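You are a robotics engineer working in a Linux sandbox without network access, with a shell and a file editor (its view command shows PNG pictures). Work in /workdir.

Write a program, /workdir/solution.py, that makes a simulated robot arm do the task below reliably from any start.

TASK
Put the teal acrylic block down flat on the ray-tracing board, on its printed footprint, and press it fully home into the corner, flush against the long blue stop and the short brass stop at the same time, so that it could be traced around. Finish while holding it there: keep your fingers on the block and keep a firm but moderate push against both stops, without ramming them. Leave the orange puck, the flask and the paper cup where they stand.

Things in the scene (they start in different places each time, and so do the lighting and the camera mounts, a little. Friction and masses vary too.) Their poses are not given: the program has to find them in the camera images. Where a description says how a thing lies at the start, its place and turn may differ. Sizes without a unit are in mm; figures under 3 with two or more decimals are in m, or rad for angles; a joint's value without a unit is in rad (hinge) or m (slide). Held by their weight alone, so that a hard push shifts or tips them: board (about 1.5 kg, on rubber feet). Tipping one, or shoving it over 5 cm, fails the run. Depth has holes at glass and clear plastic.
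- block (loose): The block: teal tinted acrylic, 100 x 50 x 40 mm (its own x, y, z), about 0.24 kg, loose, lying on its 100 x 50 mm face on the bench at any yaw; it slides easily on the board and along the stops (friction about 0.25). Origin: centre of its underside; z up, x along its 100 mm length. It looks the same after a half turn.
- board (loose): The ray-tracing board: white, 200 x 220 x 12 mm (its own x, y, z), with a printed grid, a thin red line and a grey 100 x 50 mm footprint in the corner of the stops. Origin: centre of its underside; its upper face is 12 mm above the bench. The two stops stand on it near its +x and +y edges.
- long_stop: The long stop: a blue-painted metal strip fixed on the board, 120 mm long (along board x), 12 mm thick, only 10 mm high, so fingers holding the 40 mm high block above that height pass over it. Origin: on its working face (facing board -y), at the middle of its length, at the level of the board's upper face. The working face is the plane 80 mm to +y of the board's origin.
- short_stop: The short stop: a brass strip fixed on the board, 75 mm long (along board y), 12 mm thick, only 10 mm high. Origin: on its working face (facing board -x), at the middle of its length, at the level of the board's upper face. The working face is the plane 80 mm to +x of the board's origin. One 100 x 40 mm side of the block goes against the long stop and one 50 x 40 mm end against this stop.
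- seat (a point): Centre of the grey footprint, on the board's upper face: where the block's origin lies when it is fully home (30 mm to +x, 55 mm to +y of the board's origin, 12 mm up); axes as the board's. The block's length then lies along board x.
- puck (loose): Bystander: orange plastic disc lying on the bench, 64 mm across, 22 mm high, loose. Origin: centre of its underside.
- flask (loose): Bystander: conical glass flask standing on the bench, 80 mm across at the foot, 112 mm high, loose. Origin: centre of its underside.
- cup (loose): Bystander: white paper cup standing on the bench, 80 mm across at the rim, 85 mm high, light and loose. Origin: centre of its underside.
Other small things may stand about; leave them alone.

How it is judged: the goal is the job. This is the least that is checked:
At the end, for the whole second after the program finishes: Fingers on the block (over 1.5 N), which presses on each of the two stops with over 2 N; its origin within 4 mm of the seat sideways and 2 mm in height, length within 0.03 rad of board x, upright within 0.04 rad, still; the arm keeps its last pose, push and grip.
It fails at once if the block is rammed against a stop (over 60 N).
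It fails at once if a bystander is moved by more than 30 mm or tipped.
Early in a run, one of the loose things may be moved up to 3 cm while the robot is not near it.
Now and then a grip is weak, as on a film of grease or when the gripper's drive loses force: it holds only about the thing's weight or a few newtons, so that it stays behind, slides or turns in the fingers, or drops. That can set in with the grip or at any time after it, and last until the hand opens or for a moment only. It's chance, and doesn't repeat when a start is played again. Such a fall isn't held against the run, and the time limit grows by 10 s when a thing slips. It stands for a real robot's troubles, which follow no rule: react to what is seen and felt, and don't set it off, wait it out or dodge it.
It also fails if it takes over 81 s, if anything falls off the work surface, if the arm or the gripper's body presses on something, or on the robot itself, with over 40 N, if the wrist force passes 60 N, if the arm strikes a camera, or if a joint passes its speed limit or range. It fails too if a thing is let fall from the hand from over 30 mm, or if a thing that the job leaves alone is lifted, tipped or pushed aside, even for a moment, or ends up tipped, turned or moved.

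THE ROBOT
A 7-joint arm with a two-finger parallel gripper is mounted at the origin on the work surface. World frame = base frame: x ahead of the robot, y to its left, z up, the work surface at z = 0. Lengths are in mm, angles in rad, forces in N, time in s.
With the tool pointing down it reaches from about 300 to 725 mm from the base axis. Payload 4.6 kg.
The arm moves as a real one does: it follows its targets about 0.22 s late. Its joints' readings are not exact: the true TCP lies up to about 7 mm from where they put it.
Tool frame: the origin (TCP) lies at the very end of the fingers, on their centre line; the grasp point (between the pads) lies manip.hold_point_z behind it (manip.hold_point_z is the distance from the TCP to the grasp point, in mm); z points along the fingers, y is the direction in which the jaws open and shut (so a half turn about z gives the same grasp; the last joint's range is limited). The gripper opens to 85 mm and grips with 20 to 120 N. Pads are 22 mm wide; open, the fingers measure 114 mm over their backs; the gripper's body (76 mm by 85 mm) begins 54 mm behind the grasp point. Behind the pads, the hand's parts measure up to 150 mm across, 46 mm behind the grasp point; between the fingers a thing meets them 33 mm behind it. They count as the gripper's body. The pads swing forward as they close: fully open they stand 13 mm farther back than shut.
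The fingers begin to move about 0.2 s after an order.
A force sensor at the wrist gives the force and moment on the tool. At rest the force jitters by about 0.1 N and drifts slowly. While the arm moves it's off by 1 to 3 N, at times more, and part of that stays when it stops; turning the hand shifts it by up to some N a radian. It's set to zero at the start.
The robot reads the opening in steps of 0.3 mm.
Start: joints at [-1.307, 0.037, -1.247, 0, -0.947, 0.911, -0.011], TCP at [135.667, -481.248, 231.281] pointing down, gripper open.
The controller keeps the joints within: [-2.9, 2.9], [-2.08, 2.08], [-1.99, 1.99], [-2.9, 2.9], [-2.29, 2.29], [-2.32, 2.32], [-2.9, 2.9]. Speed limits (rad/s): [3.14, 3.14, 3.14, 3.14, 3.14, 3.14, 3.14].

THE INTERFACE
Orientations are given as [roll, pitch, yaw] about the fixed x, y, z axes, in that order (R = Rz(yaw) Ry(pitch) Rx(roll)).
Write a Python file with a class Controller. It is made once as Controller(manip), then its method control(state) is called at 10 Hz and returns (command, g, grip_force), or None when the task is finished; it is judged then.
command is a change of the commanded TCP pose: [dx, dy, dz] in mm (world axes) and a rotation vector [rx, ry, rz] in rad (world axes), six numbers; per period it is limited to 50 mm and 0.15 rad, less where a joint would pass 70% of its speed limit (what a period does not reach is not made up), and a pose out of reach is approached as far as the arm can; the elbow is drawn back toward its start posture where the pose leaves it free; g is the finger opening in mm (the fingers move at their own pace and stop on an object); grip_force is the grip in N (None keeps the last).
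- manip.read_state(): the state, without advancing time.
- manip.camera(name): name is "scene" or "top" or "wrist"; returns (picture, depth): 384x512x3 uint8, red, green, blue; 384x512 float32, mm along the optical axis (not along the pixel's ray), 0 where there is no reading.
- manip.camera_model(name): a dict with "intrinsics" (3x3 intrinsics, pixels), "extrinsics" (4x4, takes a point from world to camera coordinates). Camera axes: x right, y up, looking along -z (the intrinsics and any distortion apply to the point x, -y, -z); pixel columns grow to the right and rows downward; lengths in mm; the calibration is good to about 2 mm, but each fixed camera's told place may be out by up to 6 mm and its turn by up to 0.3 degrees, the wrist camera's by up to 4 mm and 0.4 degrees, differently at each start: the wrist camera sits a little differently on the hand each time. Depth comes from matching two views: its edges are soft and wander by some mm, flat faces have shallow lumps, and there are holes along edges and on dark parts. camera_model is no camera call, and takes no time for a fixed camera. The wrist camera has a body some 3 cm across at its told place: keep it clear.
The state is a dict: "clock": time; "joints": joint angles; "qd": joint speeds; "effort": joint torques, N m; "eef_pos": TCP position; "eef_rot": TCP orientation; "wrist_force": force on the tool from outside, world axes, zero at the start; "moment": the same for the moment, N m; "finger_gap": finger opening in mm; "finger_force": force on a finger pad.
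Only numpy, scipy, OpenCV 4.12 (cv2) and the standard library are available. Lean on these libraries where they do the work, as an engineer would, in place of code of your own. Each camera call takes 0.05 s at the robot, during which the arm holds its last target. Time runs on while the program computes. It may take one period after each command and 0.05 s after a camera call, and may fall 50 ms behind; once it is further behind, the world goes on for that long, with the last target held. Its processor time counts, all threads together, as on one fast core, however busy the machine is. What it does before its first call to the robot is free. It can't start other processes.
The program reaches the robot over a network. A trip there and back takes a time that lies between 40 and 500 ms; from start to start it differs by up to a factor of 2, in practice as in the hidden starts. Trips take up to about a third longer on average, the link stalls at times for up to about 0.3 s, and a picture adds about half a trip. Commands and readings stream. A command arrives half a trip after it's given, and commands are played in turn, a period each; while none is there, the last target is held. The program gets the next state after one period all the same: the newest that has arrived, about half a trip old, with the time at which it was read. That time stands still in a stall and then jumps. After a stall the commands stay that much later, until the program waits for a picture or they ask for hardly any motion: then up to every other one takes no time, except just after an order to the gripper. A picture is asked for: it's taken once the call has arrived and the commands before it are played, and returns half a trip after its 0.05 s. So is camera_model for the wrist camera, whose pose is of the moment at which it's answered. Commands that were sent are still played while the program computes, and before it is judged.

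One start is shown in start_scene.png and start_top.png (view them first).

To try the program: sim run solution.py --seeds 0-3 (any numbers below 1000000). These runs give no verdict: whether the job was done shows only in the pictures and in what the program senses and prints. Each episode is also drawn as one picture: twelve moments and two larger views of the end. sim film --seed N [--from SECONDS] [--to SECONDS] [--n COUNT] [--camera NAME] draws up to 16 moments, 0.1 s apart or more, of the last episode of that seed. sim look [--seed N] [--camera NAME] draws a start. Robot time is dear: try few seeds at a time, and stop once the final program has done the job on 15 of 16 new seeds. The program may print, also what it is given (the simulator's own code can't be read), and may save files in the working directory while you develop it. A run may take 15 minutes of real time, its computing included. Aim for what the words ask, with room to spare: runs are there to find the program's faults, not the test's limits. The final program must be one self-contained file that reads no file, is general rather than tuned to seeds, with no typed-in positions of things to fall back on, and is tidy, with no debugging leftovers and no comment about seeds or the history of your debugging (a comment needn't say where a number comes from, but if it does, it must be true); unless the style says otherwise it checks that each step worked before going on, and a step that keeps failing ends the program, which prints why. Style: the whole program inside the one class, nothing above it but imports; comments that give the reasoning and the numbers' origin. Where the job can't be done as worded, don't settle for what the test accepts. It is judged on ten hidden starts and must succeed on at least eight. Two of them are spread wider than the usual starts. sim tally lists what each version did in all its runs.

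View /workdir/start_scene.png

View /workdir/start_top.png

```bash
cd /workdir; ls -la; sim --help; sim run --help; sim look --help; sim film --help; nproc; python3 -c "import numpy,scipy,cv2;print(numpy.__version__,scipy.__version__,cv2.__version__)"
```

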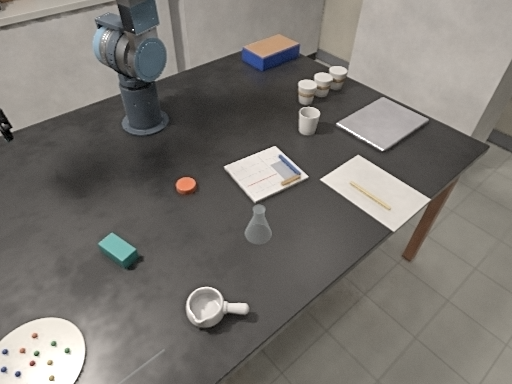

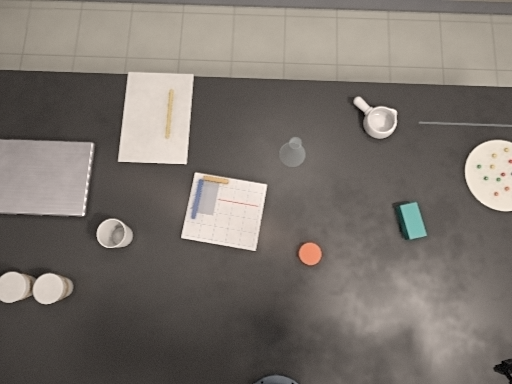

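```text
total 480
drwxr-xr-x  3 agent agent   4096 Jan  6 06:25 .
drwxr-xr-x 23 root  root    4096 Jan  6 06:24 ..
drwxr-xr-x  2 agent agent   4096 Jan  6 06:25 pics
-rw-r--r--  1 agent agent 248593 Jan  1  1970 start_scene.png
-rw-r--r--  1 agent agent 229244 Jan  1  1970 start_top.png
usage: sim [-h] {run,look,film,tally} ...

positional arguments:
  {run,look,film,tally}

options:
  -h, --help            show this help message and exit
usage: sim run [-h] [--seeds SEEDS] [--film] program

positional arguments:
  program

options:
  -h, --help     show this help message and exit
  --seeds SEEDS
  --film
usage: sim look [-h] [--seed SEED] [--camera CAMERA]

options:
  -h, --help       show this help message and exit
  --seed SEED
  --camera CAMERA
usage: sim film [-h] [--seed SEED] [--from START] [--to STOP] [--n N]
                [--camera CAMERA]

options:
  -h, --help       show this help message and exit
  --seed SEED
  --from START
  --to STOP
  --n N
  --camera CAMERA
4
2.3.5 1.16.1 4.12.0
```

```bash
cd /workdir; for s in 1 2 3 4 5 6 7 8; do sim look --seed $s --camera top; done; sim look --seed 1 --camera wrist; ls pics; sim tally
```

```text
picture: /workdir/pics/look_1.png
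picture: /workdir/pics/look_2.png
picture: /workdir/pics/look_3.png
picture: /workdir/pics/look_4.png
picture: /workdir/pics/look_5.png
picture: /workdir/pics/look_6.png
picture: /workdir/pics/look_7.png
picture: /workdir/pics/look_8.png
picture: /workdir/pics/look_9.png
look_1.png
look_2.png
look_3.png
look_4.png
look_5.png
look_6.png
look_7.png
look_8.png
look_9.png
no runs yet
```

```bash
cd /workdir; python3 -c "
import cv2,numpy as np
im=[cv2.imread(f'pics/look_{i}.png') for i in range(1,10)]
print([i.shape for i in im])
im=[cv2.resize(i,(512,384)) for i in im]
cv2.imwrite('m.png',np.vstack([np.hstack(im[i:i+3]) for i in (0,3,6)]))"
```

View /workdir/m.png

```text
[(384, 512, 3), (384, 512, 3), (384, 512, 3), (384, 512, 3), (384, 512, 3), (384, 512, 3), (384, 512, 3), (384, 512, 3), (384, 512, 3)]
```

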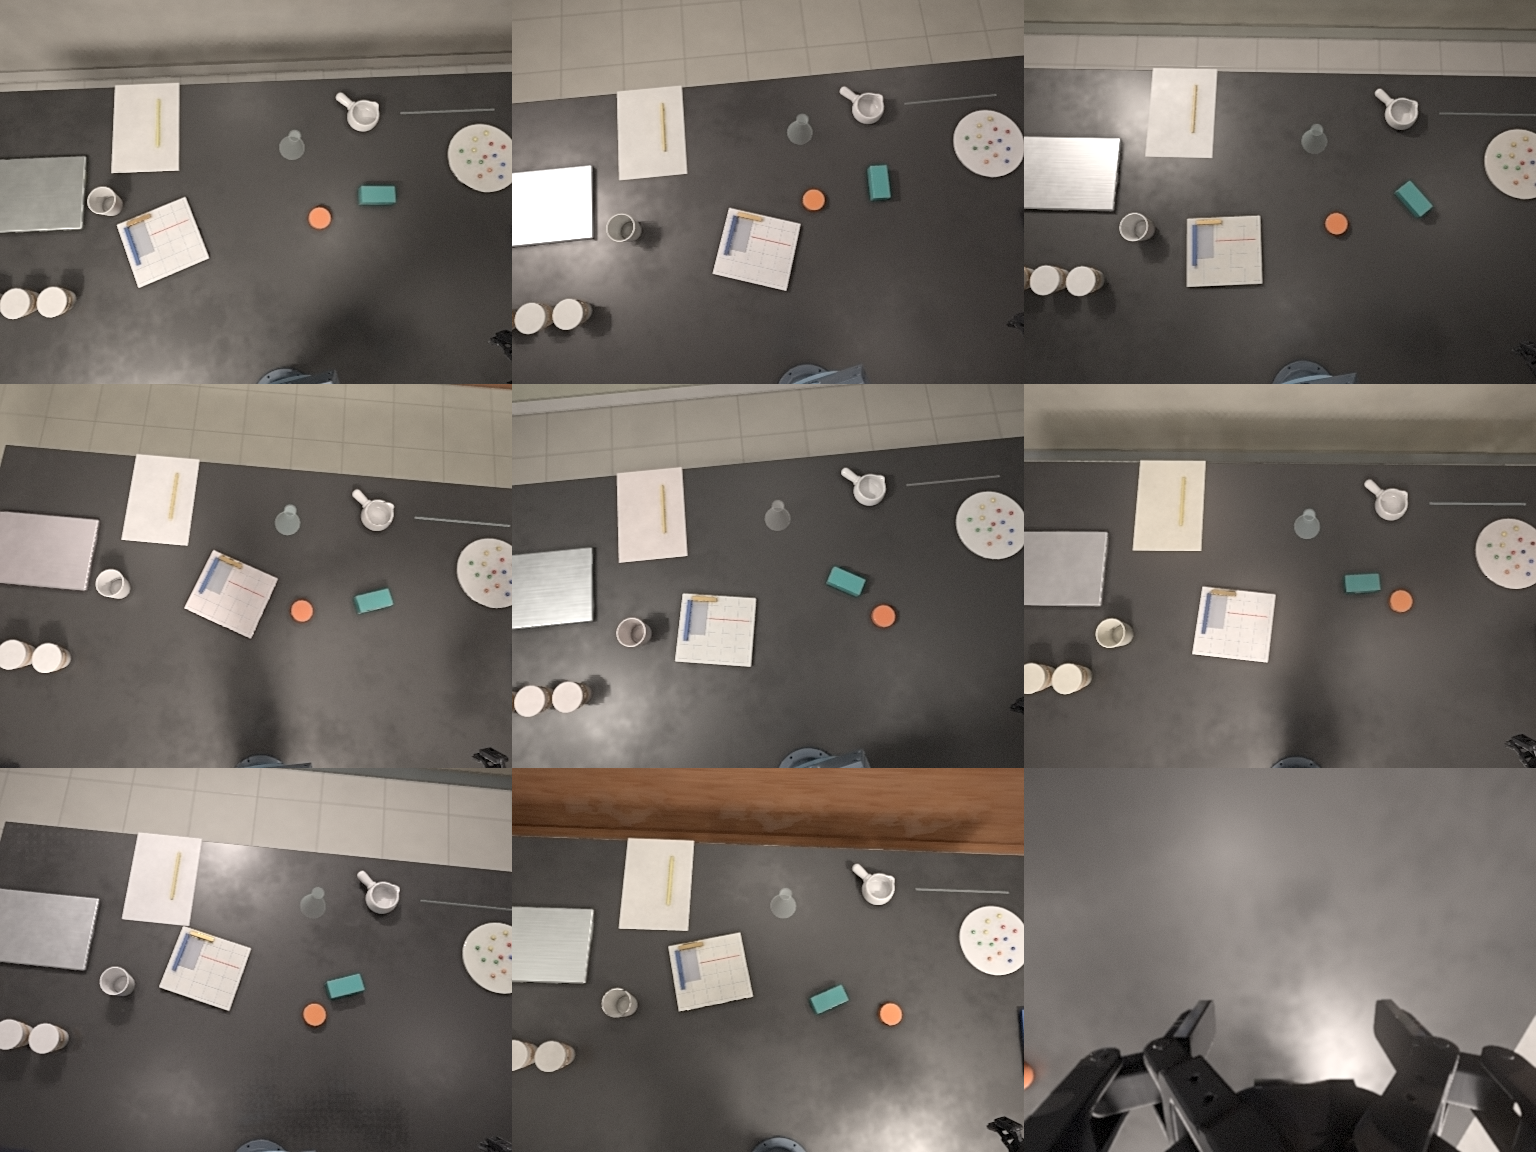

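```bash
cd /workdir; mkdir -p d; cat > probe.py <<'E'
import numpy as np, pickle, time
class Controller:
    def __init__(s,m):
        s.m=m; s.n=0
        print([a for a in dir(m) if not a.startswith('_')], m.hold_point_z)
    def control(s,st):
        print(st)
        d={}
        for c in ('top','scene','wrist'):
            d[c]=(*s.m.camera(c), s.m.camera_model(c)); print(c,d[c][2], s.m.read_state()['clock'])
        d['st']=st
        pickle.dump(d,open('d/p_%d.pkl'%(time.time()*1000%1e8),'wb'))
        return None
E
sim run probe.py --seeds 1-2; ls d
```

```text
seed 1: ran (3.11 s)
  peaks (forces smoothed over 0.04 s; joint_speed as a share of its limit): {'wrist_N': 0.03, 'joint_speed': 0.0}
  printed:
    ['Unreachable', 'camera', 'camera_model', 'hold_point_z', 'read_state'] 18.700000000000003
    {'clock': 0.0, 'joints': array([-1.30729905e+00,  3.71257977e-02, -1.24721043e+00,  5.36870434e-05,
           -9.47183932e-01,  9.10699128e-01, -1.13028799e-02]), 'qd': array([-0.00122969, -0.00114373,  0.00149474,  0.00150779,  0.00069249,
            0.00084967,  0.00080373]), 'effort': array([-2.08255602e-02, -5.59143882e+01,  4.82826022e+01, -2.39149899e+00,
            7.01185088e+00,  6.65612500e-02,  2.34735280e-02]), 'eef_pos': array([ 135.64073505, -481.05163569,  231.04532211]), 'eef_rot': array([-3.14153410e+00,  6.26017461e-04, -1.29601486e+00]), 'wrist_force': array([0., 0., 0.]), 'moment': array([ 0.00446891, -0.01022465,  0.00302507]), 'finger_force': 0.0, 'finger_gap': 85.43999999999998}
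    top {'intrinsics': array([[392.20772896,   0.        , 257.93723613],
           [  0.        , 392.20772896, 191.34686679],
           [  0.        ,   0.        ,   1.        ]]), 'extrinsics': array([[-3.99751993e-02, -9.99154276e-01, -9.62888881e-03,
             8.15716216e+01],
           [ 9.75378479e-01, -4.11120262e-02,  2.16671698e-01,
            -5.79010191e+02],
           [-2.16884317e-01, -7.30316611e-04,  9.76197039e-01,
            -1.07953267e+03],
           [ 0.00000000e+00,  0.00000000e+00,  0.00000000e+00,
             1.00000000e+00]])} 0.3333
    scene {'intrinsics': array([[371.12991628,   0.        , 253.154712  ],
           [  0.        , 371.12991628, 189.67785841],
           [  0.        ,   0.        ,   1.        ]]), 'extrinsics': array([[ 6.53307282e-01,  7.57053809e-01,  7.68931222e-03,
            -4.28941481e+02],
           [-5.20980057e-01,  4.42169353e-01,  7.30113720e-01,
             2.48734555e+02],
           [ 5.49335394e-01, -4.80994588e-01,  6.83282395e-01,
            -1.50432133e+03],
           [ 0.00000000e+00,  0.00000000e+00,  0.00000000e+00,
             1.00000000e+00]])} 0.8417
    wrist {'intrinsics': array([[264.88015732,   0.        , 257.29509729],
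           [  0.        , 264.88015732, 187.31542886],
           [  0.        ,   0.        ,   1.        ]]), 'extrinsics': array([[-9.62660504e-01, -2.70710855e-01, -6.22282633e-04,
             1.03547904e+01],
           [ 2.61246671e-01, -9.28397995e-01, -2.64248633e-01,
            -4.48307746e+02],
           [ 7.09572475e-02, -2.54544292e-01,  9.64454391e-01,
            -5.10744504e+02],
           [ 0.00000000e+00,  0.00000000e+00,  0.00000000e+00,
             1.00000000e+00]])} 1.6667
seed 2: ran (2.4 s)
  peaks (forces smoothed over 0.04 s; joint_speed as a share of its limit): {'wrist_N': 0.03, 'joint_speed': 0.0}
  printed:
    ['Unreachable', 'camera', 'camera_model', 'hold_point_z', 'read_state'] 18.700000000000003
    {'clock': 0.0, 'joints': array([-1.30728997e+00,  3.71260285e-02, -1.24720610e+00,  5.97708493e-05,
           -9.47191269e-01,  9.10704538e-01, -1.12983856e-02]), 'qd': array([ 0.00075217, -0.00060841,  0.00085018, -0.00063103,  0.00052686,
            0.00016508,  0.00038899]), 'effort': array([-2.47828028e-02, -5.59382172e+01,  4.82438018e+01, -2.42268551e+00,
            6.99583761e+00,  5.83524266e-02, -4.20063753e-03]), 'eef_pos': array([ 135.64683814, -481.04596174,  231.04648391]), 'eef_rot': array([-3.14152817e+00,  6.34592215e-04, -1.29600856e+00]), 'wrist_force': array([0., 0., 0.]), 'moment': array([ 0.00112548,  0.00587169, -0.00319794]), 'finger_force': 0.0, 'finger_gap': 85.43999999999998}
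    top {'intrinsics': array([[392.20772896,   0.        , 257.93723613],
           [  0.        , 392.20772896, 191.34686679],
           [  0.        ,   0.        ,   1.        ]]), 'extrinsics': array([[-1.04217008e-01, -9.94551725e-01,  2.38355226e-03,
             1.06624628e+02],
           [ 9.71611215e-01, -1.01300728e-01,  2.13798524e-01,
            -5.81458955e+02],
           [-2.12392235e-01,  2.45973285e-02,  9.76874869e-01,
            -1.08644994e+03],
           [ 0.00000000e+00,  0.00000000e+00,  0.00000000e+00,
             1.00000000e+00]])} 0.2167
    scene {'intrinsics': array([[371.12991628,   0.        , 253.154712  ],
           [  0.        , 371.12991628, 189.67785841],
           [  0.        ,   0.        ,   1.        ]]), 'extrinsics': array([[ 6.35491711e-01,  7.71934937e-01, -1.63321483e-02,
            -4.10321778e+02],
           [-5.37595419e-01,  4.57557782e-01,  7.08259869e-01,
             2.74833743e+02],
           [ 5.54203439e-01, -4.41313188e-01,  7.05762863e-01,
            -1.52327228e+03],
           [ 0.00000000e+00,  0.00000000e+00,  0.00000000e+00,
             1.00000000e+00]])} 0.5417
    wrist {'intrinsics': array([[264.88015732,   0.        , 257.29509729],
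           [  0.        , 264.88015732, 187.31542886],
           [  0.        ,   0.        ,   1.        ]]), 'extrinsics': array([[-9.62660498e-01, -2.70710878e-01, -6.22352328e-04,
             1.03551274e+01],
           [ 2.61246705e-01, -9.28397964e-01, -2.64248709e-01,
            -4.48306844e+02],
           [ 7.09572092e-02, -2.54544381e-01,  9.64454370e-01,
            -5.10744891e+02],
           [ 0.00000000e+00,  0.00000000e+00,  0.00000000e+00,
             1.00000000e+00]])} 1.0167
2 run
p_16788302.pkl
p_16789883.pkl
```

```bash
cd /workdir; cat > an.py <<'E'
import pickle,glob,numpy as np,cv2
from scipy.spatial.transform import Rotation as Ro
np.set_printoptions(precision=3,suppress=True)
def cloud(dep,m):
    K=m['intrinsics'];T=np.linalg.inv(m['extrinsics'])
    v,u=np.mgrid[:384,:512]
    p=np.stack([(u-K[0,2])/K[0,0]*dep,-(v-K[1,2])/K[1,1]*dep,-dep],-1)
    return p@T[:3,:3].T+T[:3,3]
rows=[]
for f in sorted(glob.glob('d/p_*')):
    d=pickle.load(open(f,'rb'))
    R=Ro.from_euler('xyz',d['st']['eef_rot']).as_matrix();T=np.linalg.inv(d['wrist'][2]['extrinsics'])
    print(R.T@(T[:3,3]-d['st']['eef_pos']));print(R.T@T[:3,:3])
    r=[]
    for c in('top','scene','wrist'):
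        im,dep,m=d[c];P=cloud(dep,m);print(c,np.linalg.inv(m['extrinsics'])[:3,3])
        z=cv2.applyColorMap(np.clip((P[...,2]+15)/75*255,0,255).astype('u1'),cv2.COLORMAP_JET);z[dep==0]=0
        r.append(z)
    rows.append(np.hstack(r));rows.append(np.hstack([d[c][0][...,::-1] for c in('top','scene','wrist')]))
cv2.imwrite('m.png',np.vstack(rows))
E
python3 an.py
```

View /workdir/m.png

```text
[  67.446   -9.73  -143.128]
[[-0.001  0.965  0.264]
 [ 1.     0.     0.001]
 [ 0.001  0.264 -0.965]]
top [ 345.311   73.865 1185.387]
scene [1252.708 -481.251  873.714]
wrist [ 163.328 -543.411  374.132]
[  67.444   -9.736 -143.128]
[[-0.001  0.965  0.264]
 [ 1.     0.     0.001]
 [ 0.001  0.264 -0.965]]
top [ 333.881   56.91  1180.077]
scene [1236.193 -508.821  849.57 ]
wrist [ 163.328 -543.412  374.132]
```

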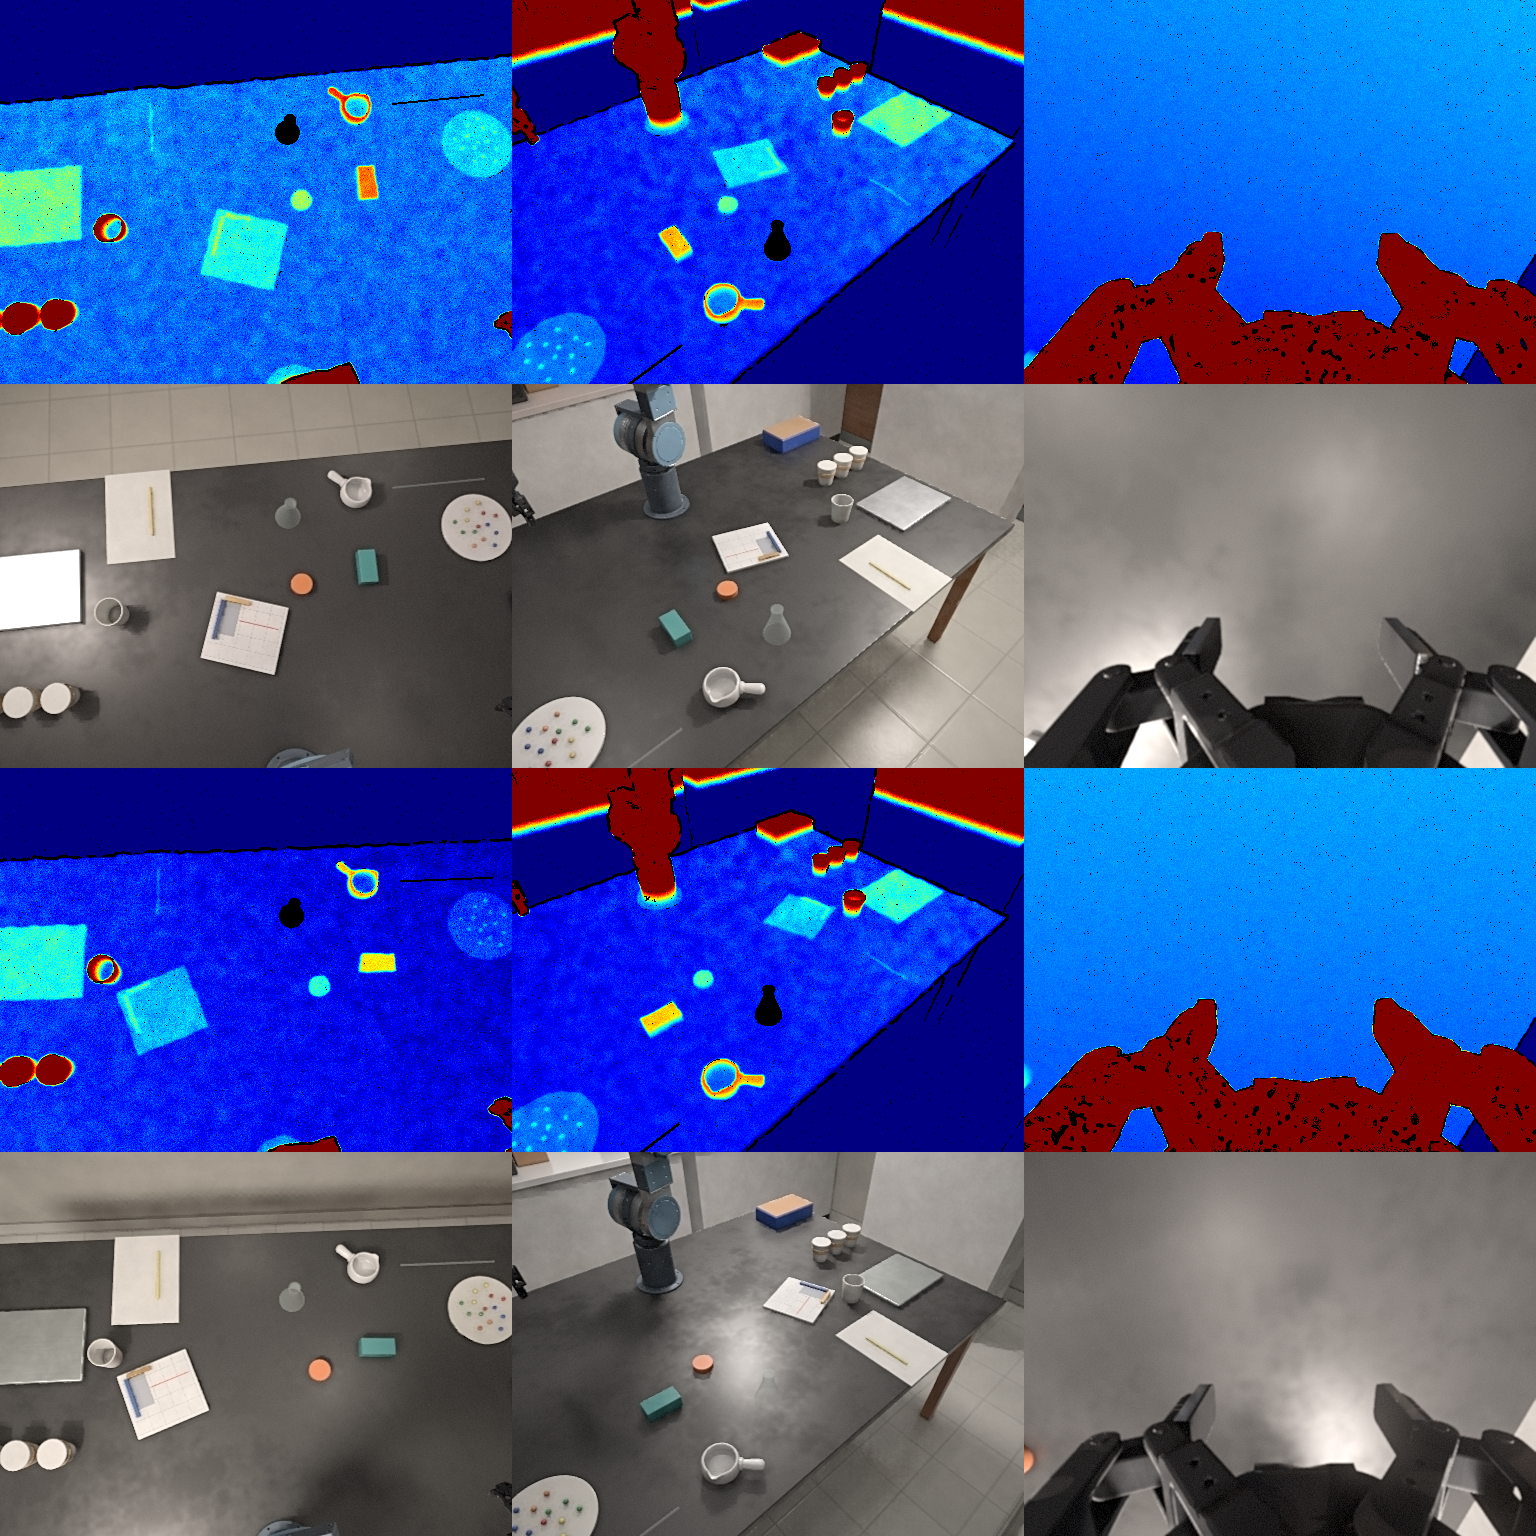

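```bash
cd /workdir; cat > probe2.py <<'E'
import numpy as np, pickle, time, cv2
from scipy.spatial.transform import Rotation as Ro
class Controller:
    def __init__(s,m):
        s.m=m; s.gen=None; s.g=85; s.f=60; s.log=[]; s.pics=[]; s.tag=''
    def control(s,st):
        s.st=st
        if s.gen is None:
            s.p=st['eef_pos'].copy(); s.R=Ro.from_euler('xyz',st['eef_rot']); s.gen=s.job()
        c=next(s.gen,None)
        s.log.append((dict(st),s.p.copy(),s.tag))
        if c is None:
            pickle.dump((s.log,s.pics),open('d/q_%d.pkl'%(time.time()*1000%1e8),'wb')); return None
        return c,s.g,s.f
    def step(s,p,R):
        c=np.r_[p-s.p,(R*s.R.inv()).as_rotvec()]; s.p=p.copy(); s.R=R; return c
    def move(s,p,yaw,v=250):
        R=Ro.from_euler('xyz',[np.pi,0,yaw]); p=np.array(p,float)
        p0,R0=s.p.copy(),s.R; w=(R*R0.inv()).as_rotvec()
        n=int(max(4,15*np.linalg.norm(p-p0)/v,15*np.linalg.norm(w)/1.1))
        for i in range(1,n+1):
            u=(1-np.cos(np.pi*i/n))/2
            yield s.step(p0+u*(p-p0),Ro.from_rotvec(u*w)*R0)
    def wait(s,n):
        for i in range(n): yield np.zeros(6)
    def look(s,c):
        im,d=s.m.camera(c); st=s.m.read_state(); m=s.m.camera_model(c)
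        s.pics.append((c,im,d,m,st))
        K=m['intrinsics'];T=np.linalg.inv(m['extrinsics']);v,u=np.mgrid[:384,:512]
        P=np.stack([(u-K[0,2])/K[0,0]*d,-(v-K[1,2])/K[1,1]*d,-d],-1)@T[:3,:3].T+T[:3,3]
        return cv2.cvtColor(im,cv2.COLOR_RGB2HSV),P,d>0
    def blob(s,v,lo,hi,z0,z1):
        h,P,ok=v
        m=(cv2.inRange(h,lo,hi)>0)&ok&(P[...,2]>z0)&(P[...,2]<z1)&(abs(P[...,1])<520)
        n,l,a,_=cv2.connectedComponentsWithStats(m.astype('u1')); Q=P[l==1+a[1:,4].argmax()]
        c=Q.mean(0); e=np.linalg.svd(Q[:,:2]-c[:2],full_matrices=False)[2][0]
        if e[0]<0:e=-e
        return c,np.arctan2(e[1],e[0])
    def job(s):
        v=s.look('top')
        b,by=s.blob(v,(75,70,40),(98,255,255),28,55); l,ly=s.blob(v,(100,70,40),(120,255,255),8,35)
        print(b,by,l,ly)
        if by>0.9: by-=np.pi
        s.tag='toblock'
        yield from s.move([b[0],b[1],170],by); yield from s.wait(5); s.look('wrist')
        yield from s.move([b[0],b[1],85],by); yield from s.wait(5)
        v=s.look('wrist'); b,by2=s.blob(v,(75,70,40),(98,255,255),30,55); print(b,by2)
        by+=(by2-by+np.pi/2)%np.pi-np.pi/2
        yield from s.move([b[0],b[1],85],by)
        yield from s.move([b[0],b[1],b[2]-25],by,120); yield from s.wait(5)
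        s.look('wrist');s.tag='grip'
        s.g=0; yield from s.wait(15); s.tag='lift'
        yield from s.move([b[0],b[1],b[2]+25],by,120); yield from s.wait(5); s.look('wrist')
        ex=np.array([np.cos(ly),np.sin(ly),0]); ey=np.array([-ex[1],ex[0],0])
        q=l-ey*55-ex*60; q[2]=85; s.tag='carry'
        yield from s.move(q,ly); yield from s.wait(5); v=s.look('wrist')
        l,ly=s.blob(v,(100,70,40),(120,255,255),8,35);print(l,ly)
        ex=np.array([np.cos(ly),np.sin(ly),0]); ey=np.array([-ex[1],ex[0],0])
        q=l-ey*39; q[2]=b[2]-25+12+25
        yield from s.move(q,ly); yield from s.wait(5); v=s.look('wrist')
        q[2]-=17
        yield from s.move(q,ly); yield from s.wait(10)
        for nm,d,lim in(('down',np.array([0,0,-1.]),8),('y',ey,7),('x',ex,16)):
            s.tag=nm+'0'; yield from s.wait(8); f0=s.st['wrist_force'].copy(); s.tag=nm
            for i in range(110):
                if -(s.st['wrist_force']-f0)@d>lim: break
                yield s.step(s.p+d*0.25,s.R)
            s.tag=nm+'h'; yield from s.wait(15)
            if nm=='down':
                s.tag='up'
                for i in range(30):
                    if (s.st['wrist_force']-f0)[2]<4: break
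                    yield s.step(s.p-d*0.1,s.R)
        s.look('wrist'); s.look('top')
E
sim run probe2.py --seeds 2; ls d pics
```

```text
seed 2: stopped at 0.30 s: the program stopped with an error, or used up its computing time (0.3 s)
  peaks (forces smoothed over 0.04 s; joint_speed as a share of its limit): {'wrist_N': 0.03, 'joint_speed': 0.0}
  printed:
    Traceback (most recent call last):
      File "/workdir/probe2.py", line 10, in control
        c=next(s.gen,None)
      File "/workdir/probe2.py", line 41, in job
        b,by=s.blob(v,(75,70,40),(98,255,255),28,55); l,ly=s.blob(v,(100,70,40),(120,255,255),8,35)
                                                           ~~~~~~^^^^^^^^^^^^^^^^^^^^^^^^^^^^^^^^^^
      File "/workdir/probe2.py", line 35, in blob
        n,l,a,_=cv2.connectedComponentsWithStats(m.astype('u1')); Q=P[l==1+a[1:,4].argmax()]
                                                                           ~~~~~~~~~~~~~~^^
    ValueError: attempt to get argmax of an empty sequence
1 run
d:
p_16788302.pkl
p_16789883.pkl

pics:
look_1.png
look_2.png
look_3.png
look_4.png
look_5.png
look_6.png
look_7.png
look_8.png
look_9.png
```

```bash
cd /workdir; python3 -c "
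import cv2,numpy as np
im=[cv2.imread(f'pics/look_{i}.png') for i in range(1,9)]
c=[(160,240),(245,245),(200,250),(230,208),(205,245),(210,240),(205,200),(198,200)]
o=[]
for i,(x,y) in zip(im,c):
    k=i[y-55:y+55,x-55:x+55];h=cv2.cvtColor(k,cv2.COLOR_BGR2HSV)
    for lo,hi in((95,130),(8,30)):
        m=(h[...,0]>=lo)&(h[...,0]<=hi)&(h[...,1]>45); print(m.sum(),np.percentile(h[m],[10,50,90],axis=0).T.tolist())
    o.append(cv2.resize(k,None,fx=3.5,fy=3.5,interpolation=cv2.INTER_NEAREST))
    h=cv2.cvtColor(i,cv2.COLOR_BGR2HSV);m=(h[...,0]>=70)&(h[...,0]<=98)&(h[...,1]>60); print('  teal',m.sum(),np.percentile(h[m],[10,50,90],axis=0).T.tolist())
cv2.imwrite('m.png',np.vstack([np.hstack(o[:4]),np.hstack(o[4:])]))"
```

View /workdir/m.png

```text
161 [[111.0, 111.0, 112.0], [51.0, 73.0, 78.0], [126.0, 152.0, 163.0]]
518 [[14.0, 15.0, 16.0], [47.0, 57.0, 97.0], [48.0, 72.0, 194.3]]
  teal 680 [[83.0, 85.0, 86.0], [67.0, 83.0, 90.0], [98.9, 148.0, 157.0]]
122 [[114.0, 115.0, 116.0], [48.0, 58.5, 63.0], [109.2, 122.0, 127.0]]
723 [[10.0, 11.0, 16.0], [48.0, 78.0, 149.0], [35.0, 74.0, 219.0]]
  teal 768 [[85.0, 87.0, 87.0], [70.0, 90.0, 99.0], [59.0, 140.0, 144.0]]
143 [[112.0, 112.0, 113.0], [51.0, 65.0, 71.0], [118.0, 125.0, 132.8]]
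562 [[10.0, 16.0, 18.0], [47.0, 60.0, 97.0], [33.0, 78.5, 203.0]]
  teal 679 [[85.0, 86.0, 86.0], [68.0, 89.0, 95.0], [77.0, 135.0, 138.0]]
112 [[111.0, 112.0, 113.0], [51.0, 61.0, 65.0], [139.0, 148.0, 153.0]]
562 [[11.0, 13.0, 17.0], [47.1, 60.0, 96.0], [51.0, 70.0, 181.0]]
  teal 557 [[84.0, 86.0, 86.0], [67.0, 83.0, 88.0], [106.0, 170.0, 175.0]]
157 [[112.0, 112.0, 113.0], [52.0, 66.0, 72.0], [120.0, 154.0, 163.0]]
307 [[15.0, 17.0, 18.0], [48.0, 63.0, 94.0], [41.6, 173.0, 212.0]]
  teal 761 [[85.0, 87.0, 87.0], [69.0, 94.0, 101.0], [65.0, 153.0, 157.0]]
41 [[114.0, 115.0, 115.0], [46.0, 48.0, 50.0], [138.0, 142.0, 145.0]]
367 [[12.0, 14.0, 17.0], [47.0, 55.0, 89.40000000000003], [78.0, 125.0, 191.0]]
  teal 546 [[84.0, 85.0, 86.0], [65.0, 79.0, 83.0], [106.5, 129.0, 133.5]]
122 [[113.0, 114.0, 115.0], [49.1, 59.0, 66.0], [124.2, 149.0, 156.0]]
371 [[11.0, 16.0, 20.0], [48.0, 63.0, 94.0], [32.0, 123.0, 254.0]]
  teal 659 [[86.0, 88.0, 88.0], [67.0, 89.0, 95.0], [67.0, 158.0, 161.0]]
119 [[111.0, 112.0, 112.0], [51.8, 63.0, 69.0], [105.8, 119.0, 129.2]]
646 [[15.0, 17.0, 18.0], [48.0, 59.5, 98.0], [47.0, 71.0, 190.5]]
  teal 581 [[83.0, 86.0, 86.0], [66.0, 84.0, 88.0], [81.0, 159.0, 165.0]]
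```

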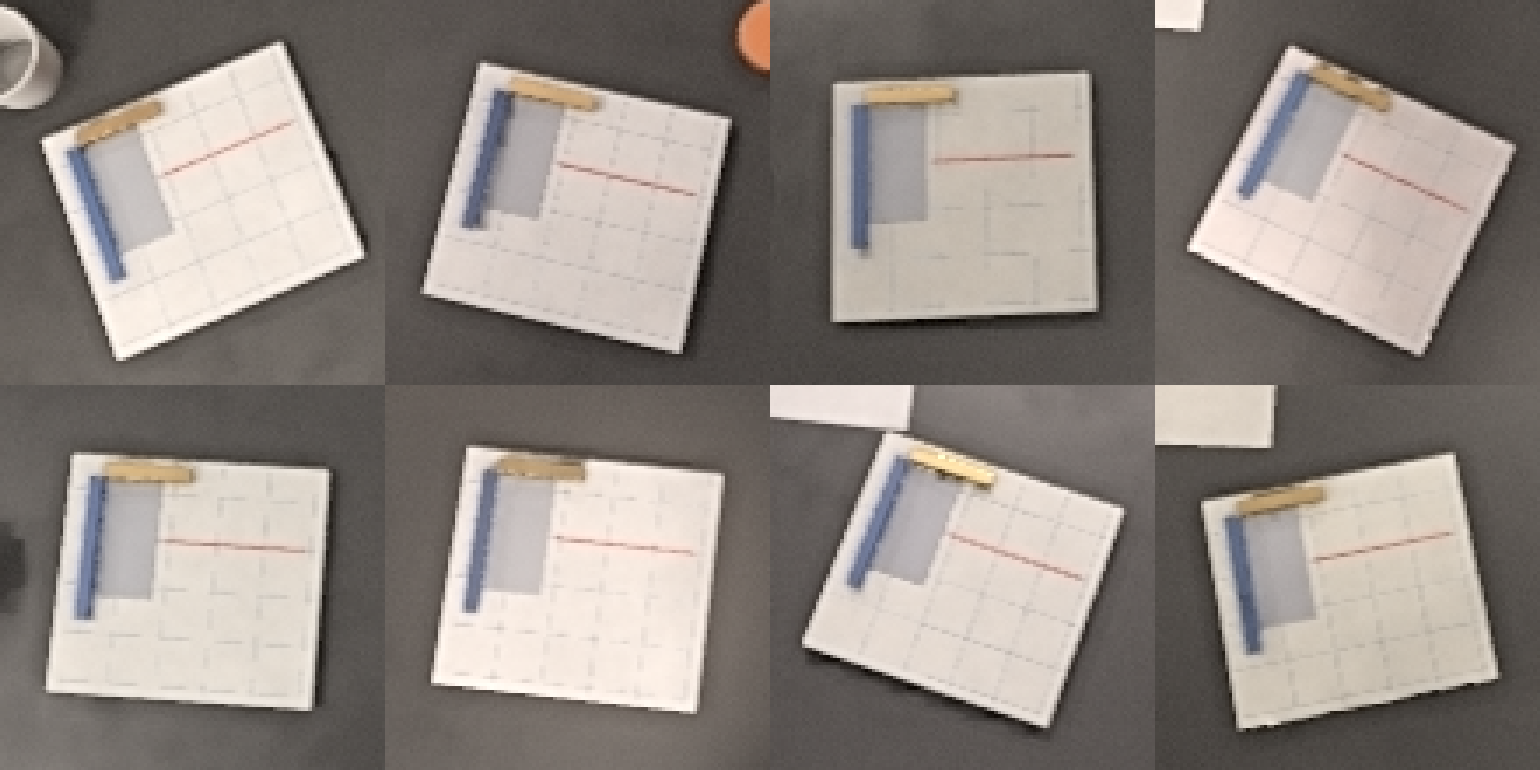

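```bash
cd /workdir; sed -i 's/(100,70,40)/(100,42,40)/g; s/(75,70,40)/(75,55,40)/g' probe2.py; sim run probe2.py --seeds 2; ls d pics
```

```text
seed 2: ran (49.19 s)
  peaks (forces smoothed over 0.04 s; joint_speed as a share of its limit): {'wrist_N': 23.53, 'joint_speed': 0.23}
  printed:
    [ 588.06717342 -282.87730708   40.91209496] -0.04611522782144012 [480.9602217  174.07528003  23.31702579] -0.333495355112385
    [ 591.99177333 -290.91331694   43.38246739] -0.057591013245653085
    [489.07378639 200.48636982  25.33333979] -0.32406508846001725
seed 2 drawn, picture: /workdir/pics/film_4_2.png
1 run
d:
p_16788302.pkl
p_16789883.pkl
q_17082984.pkl

pics:
film_4_2.png
look_1.png
look_2.png
look_3.png
look_4.png
look_5.png
look_6.png
look_7.png
look_8.png
look_9.png
```

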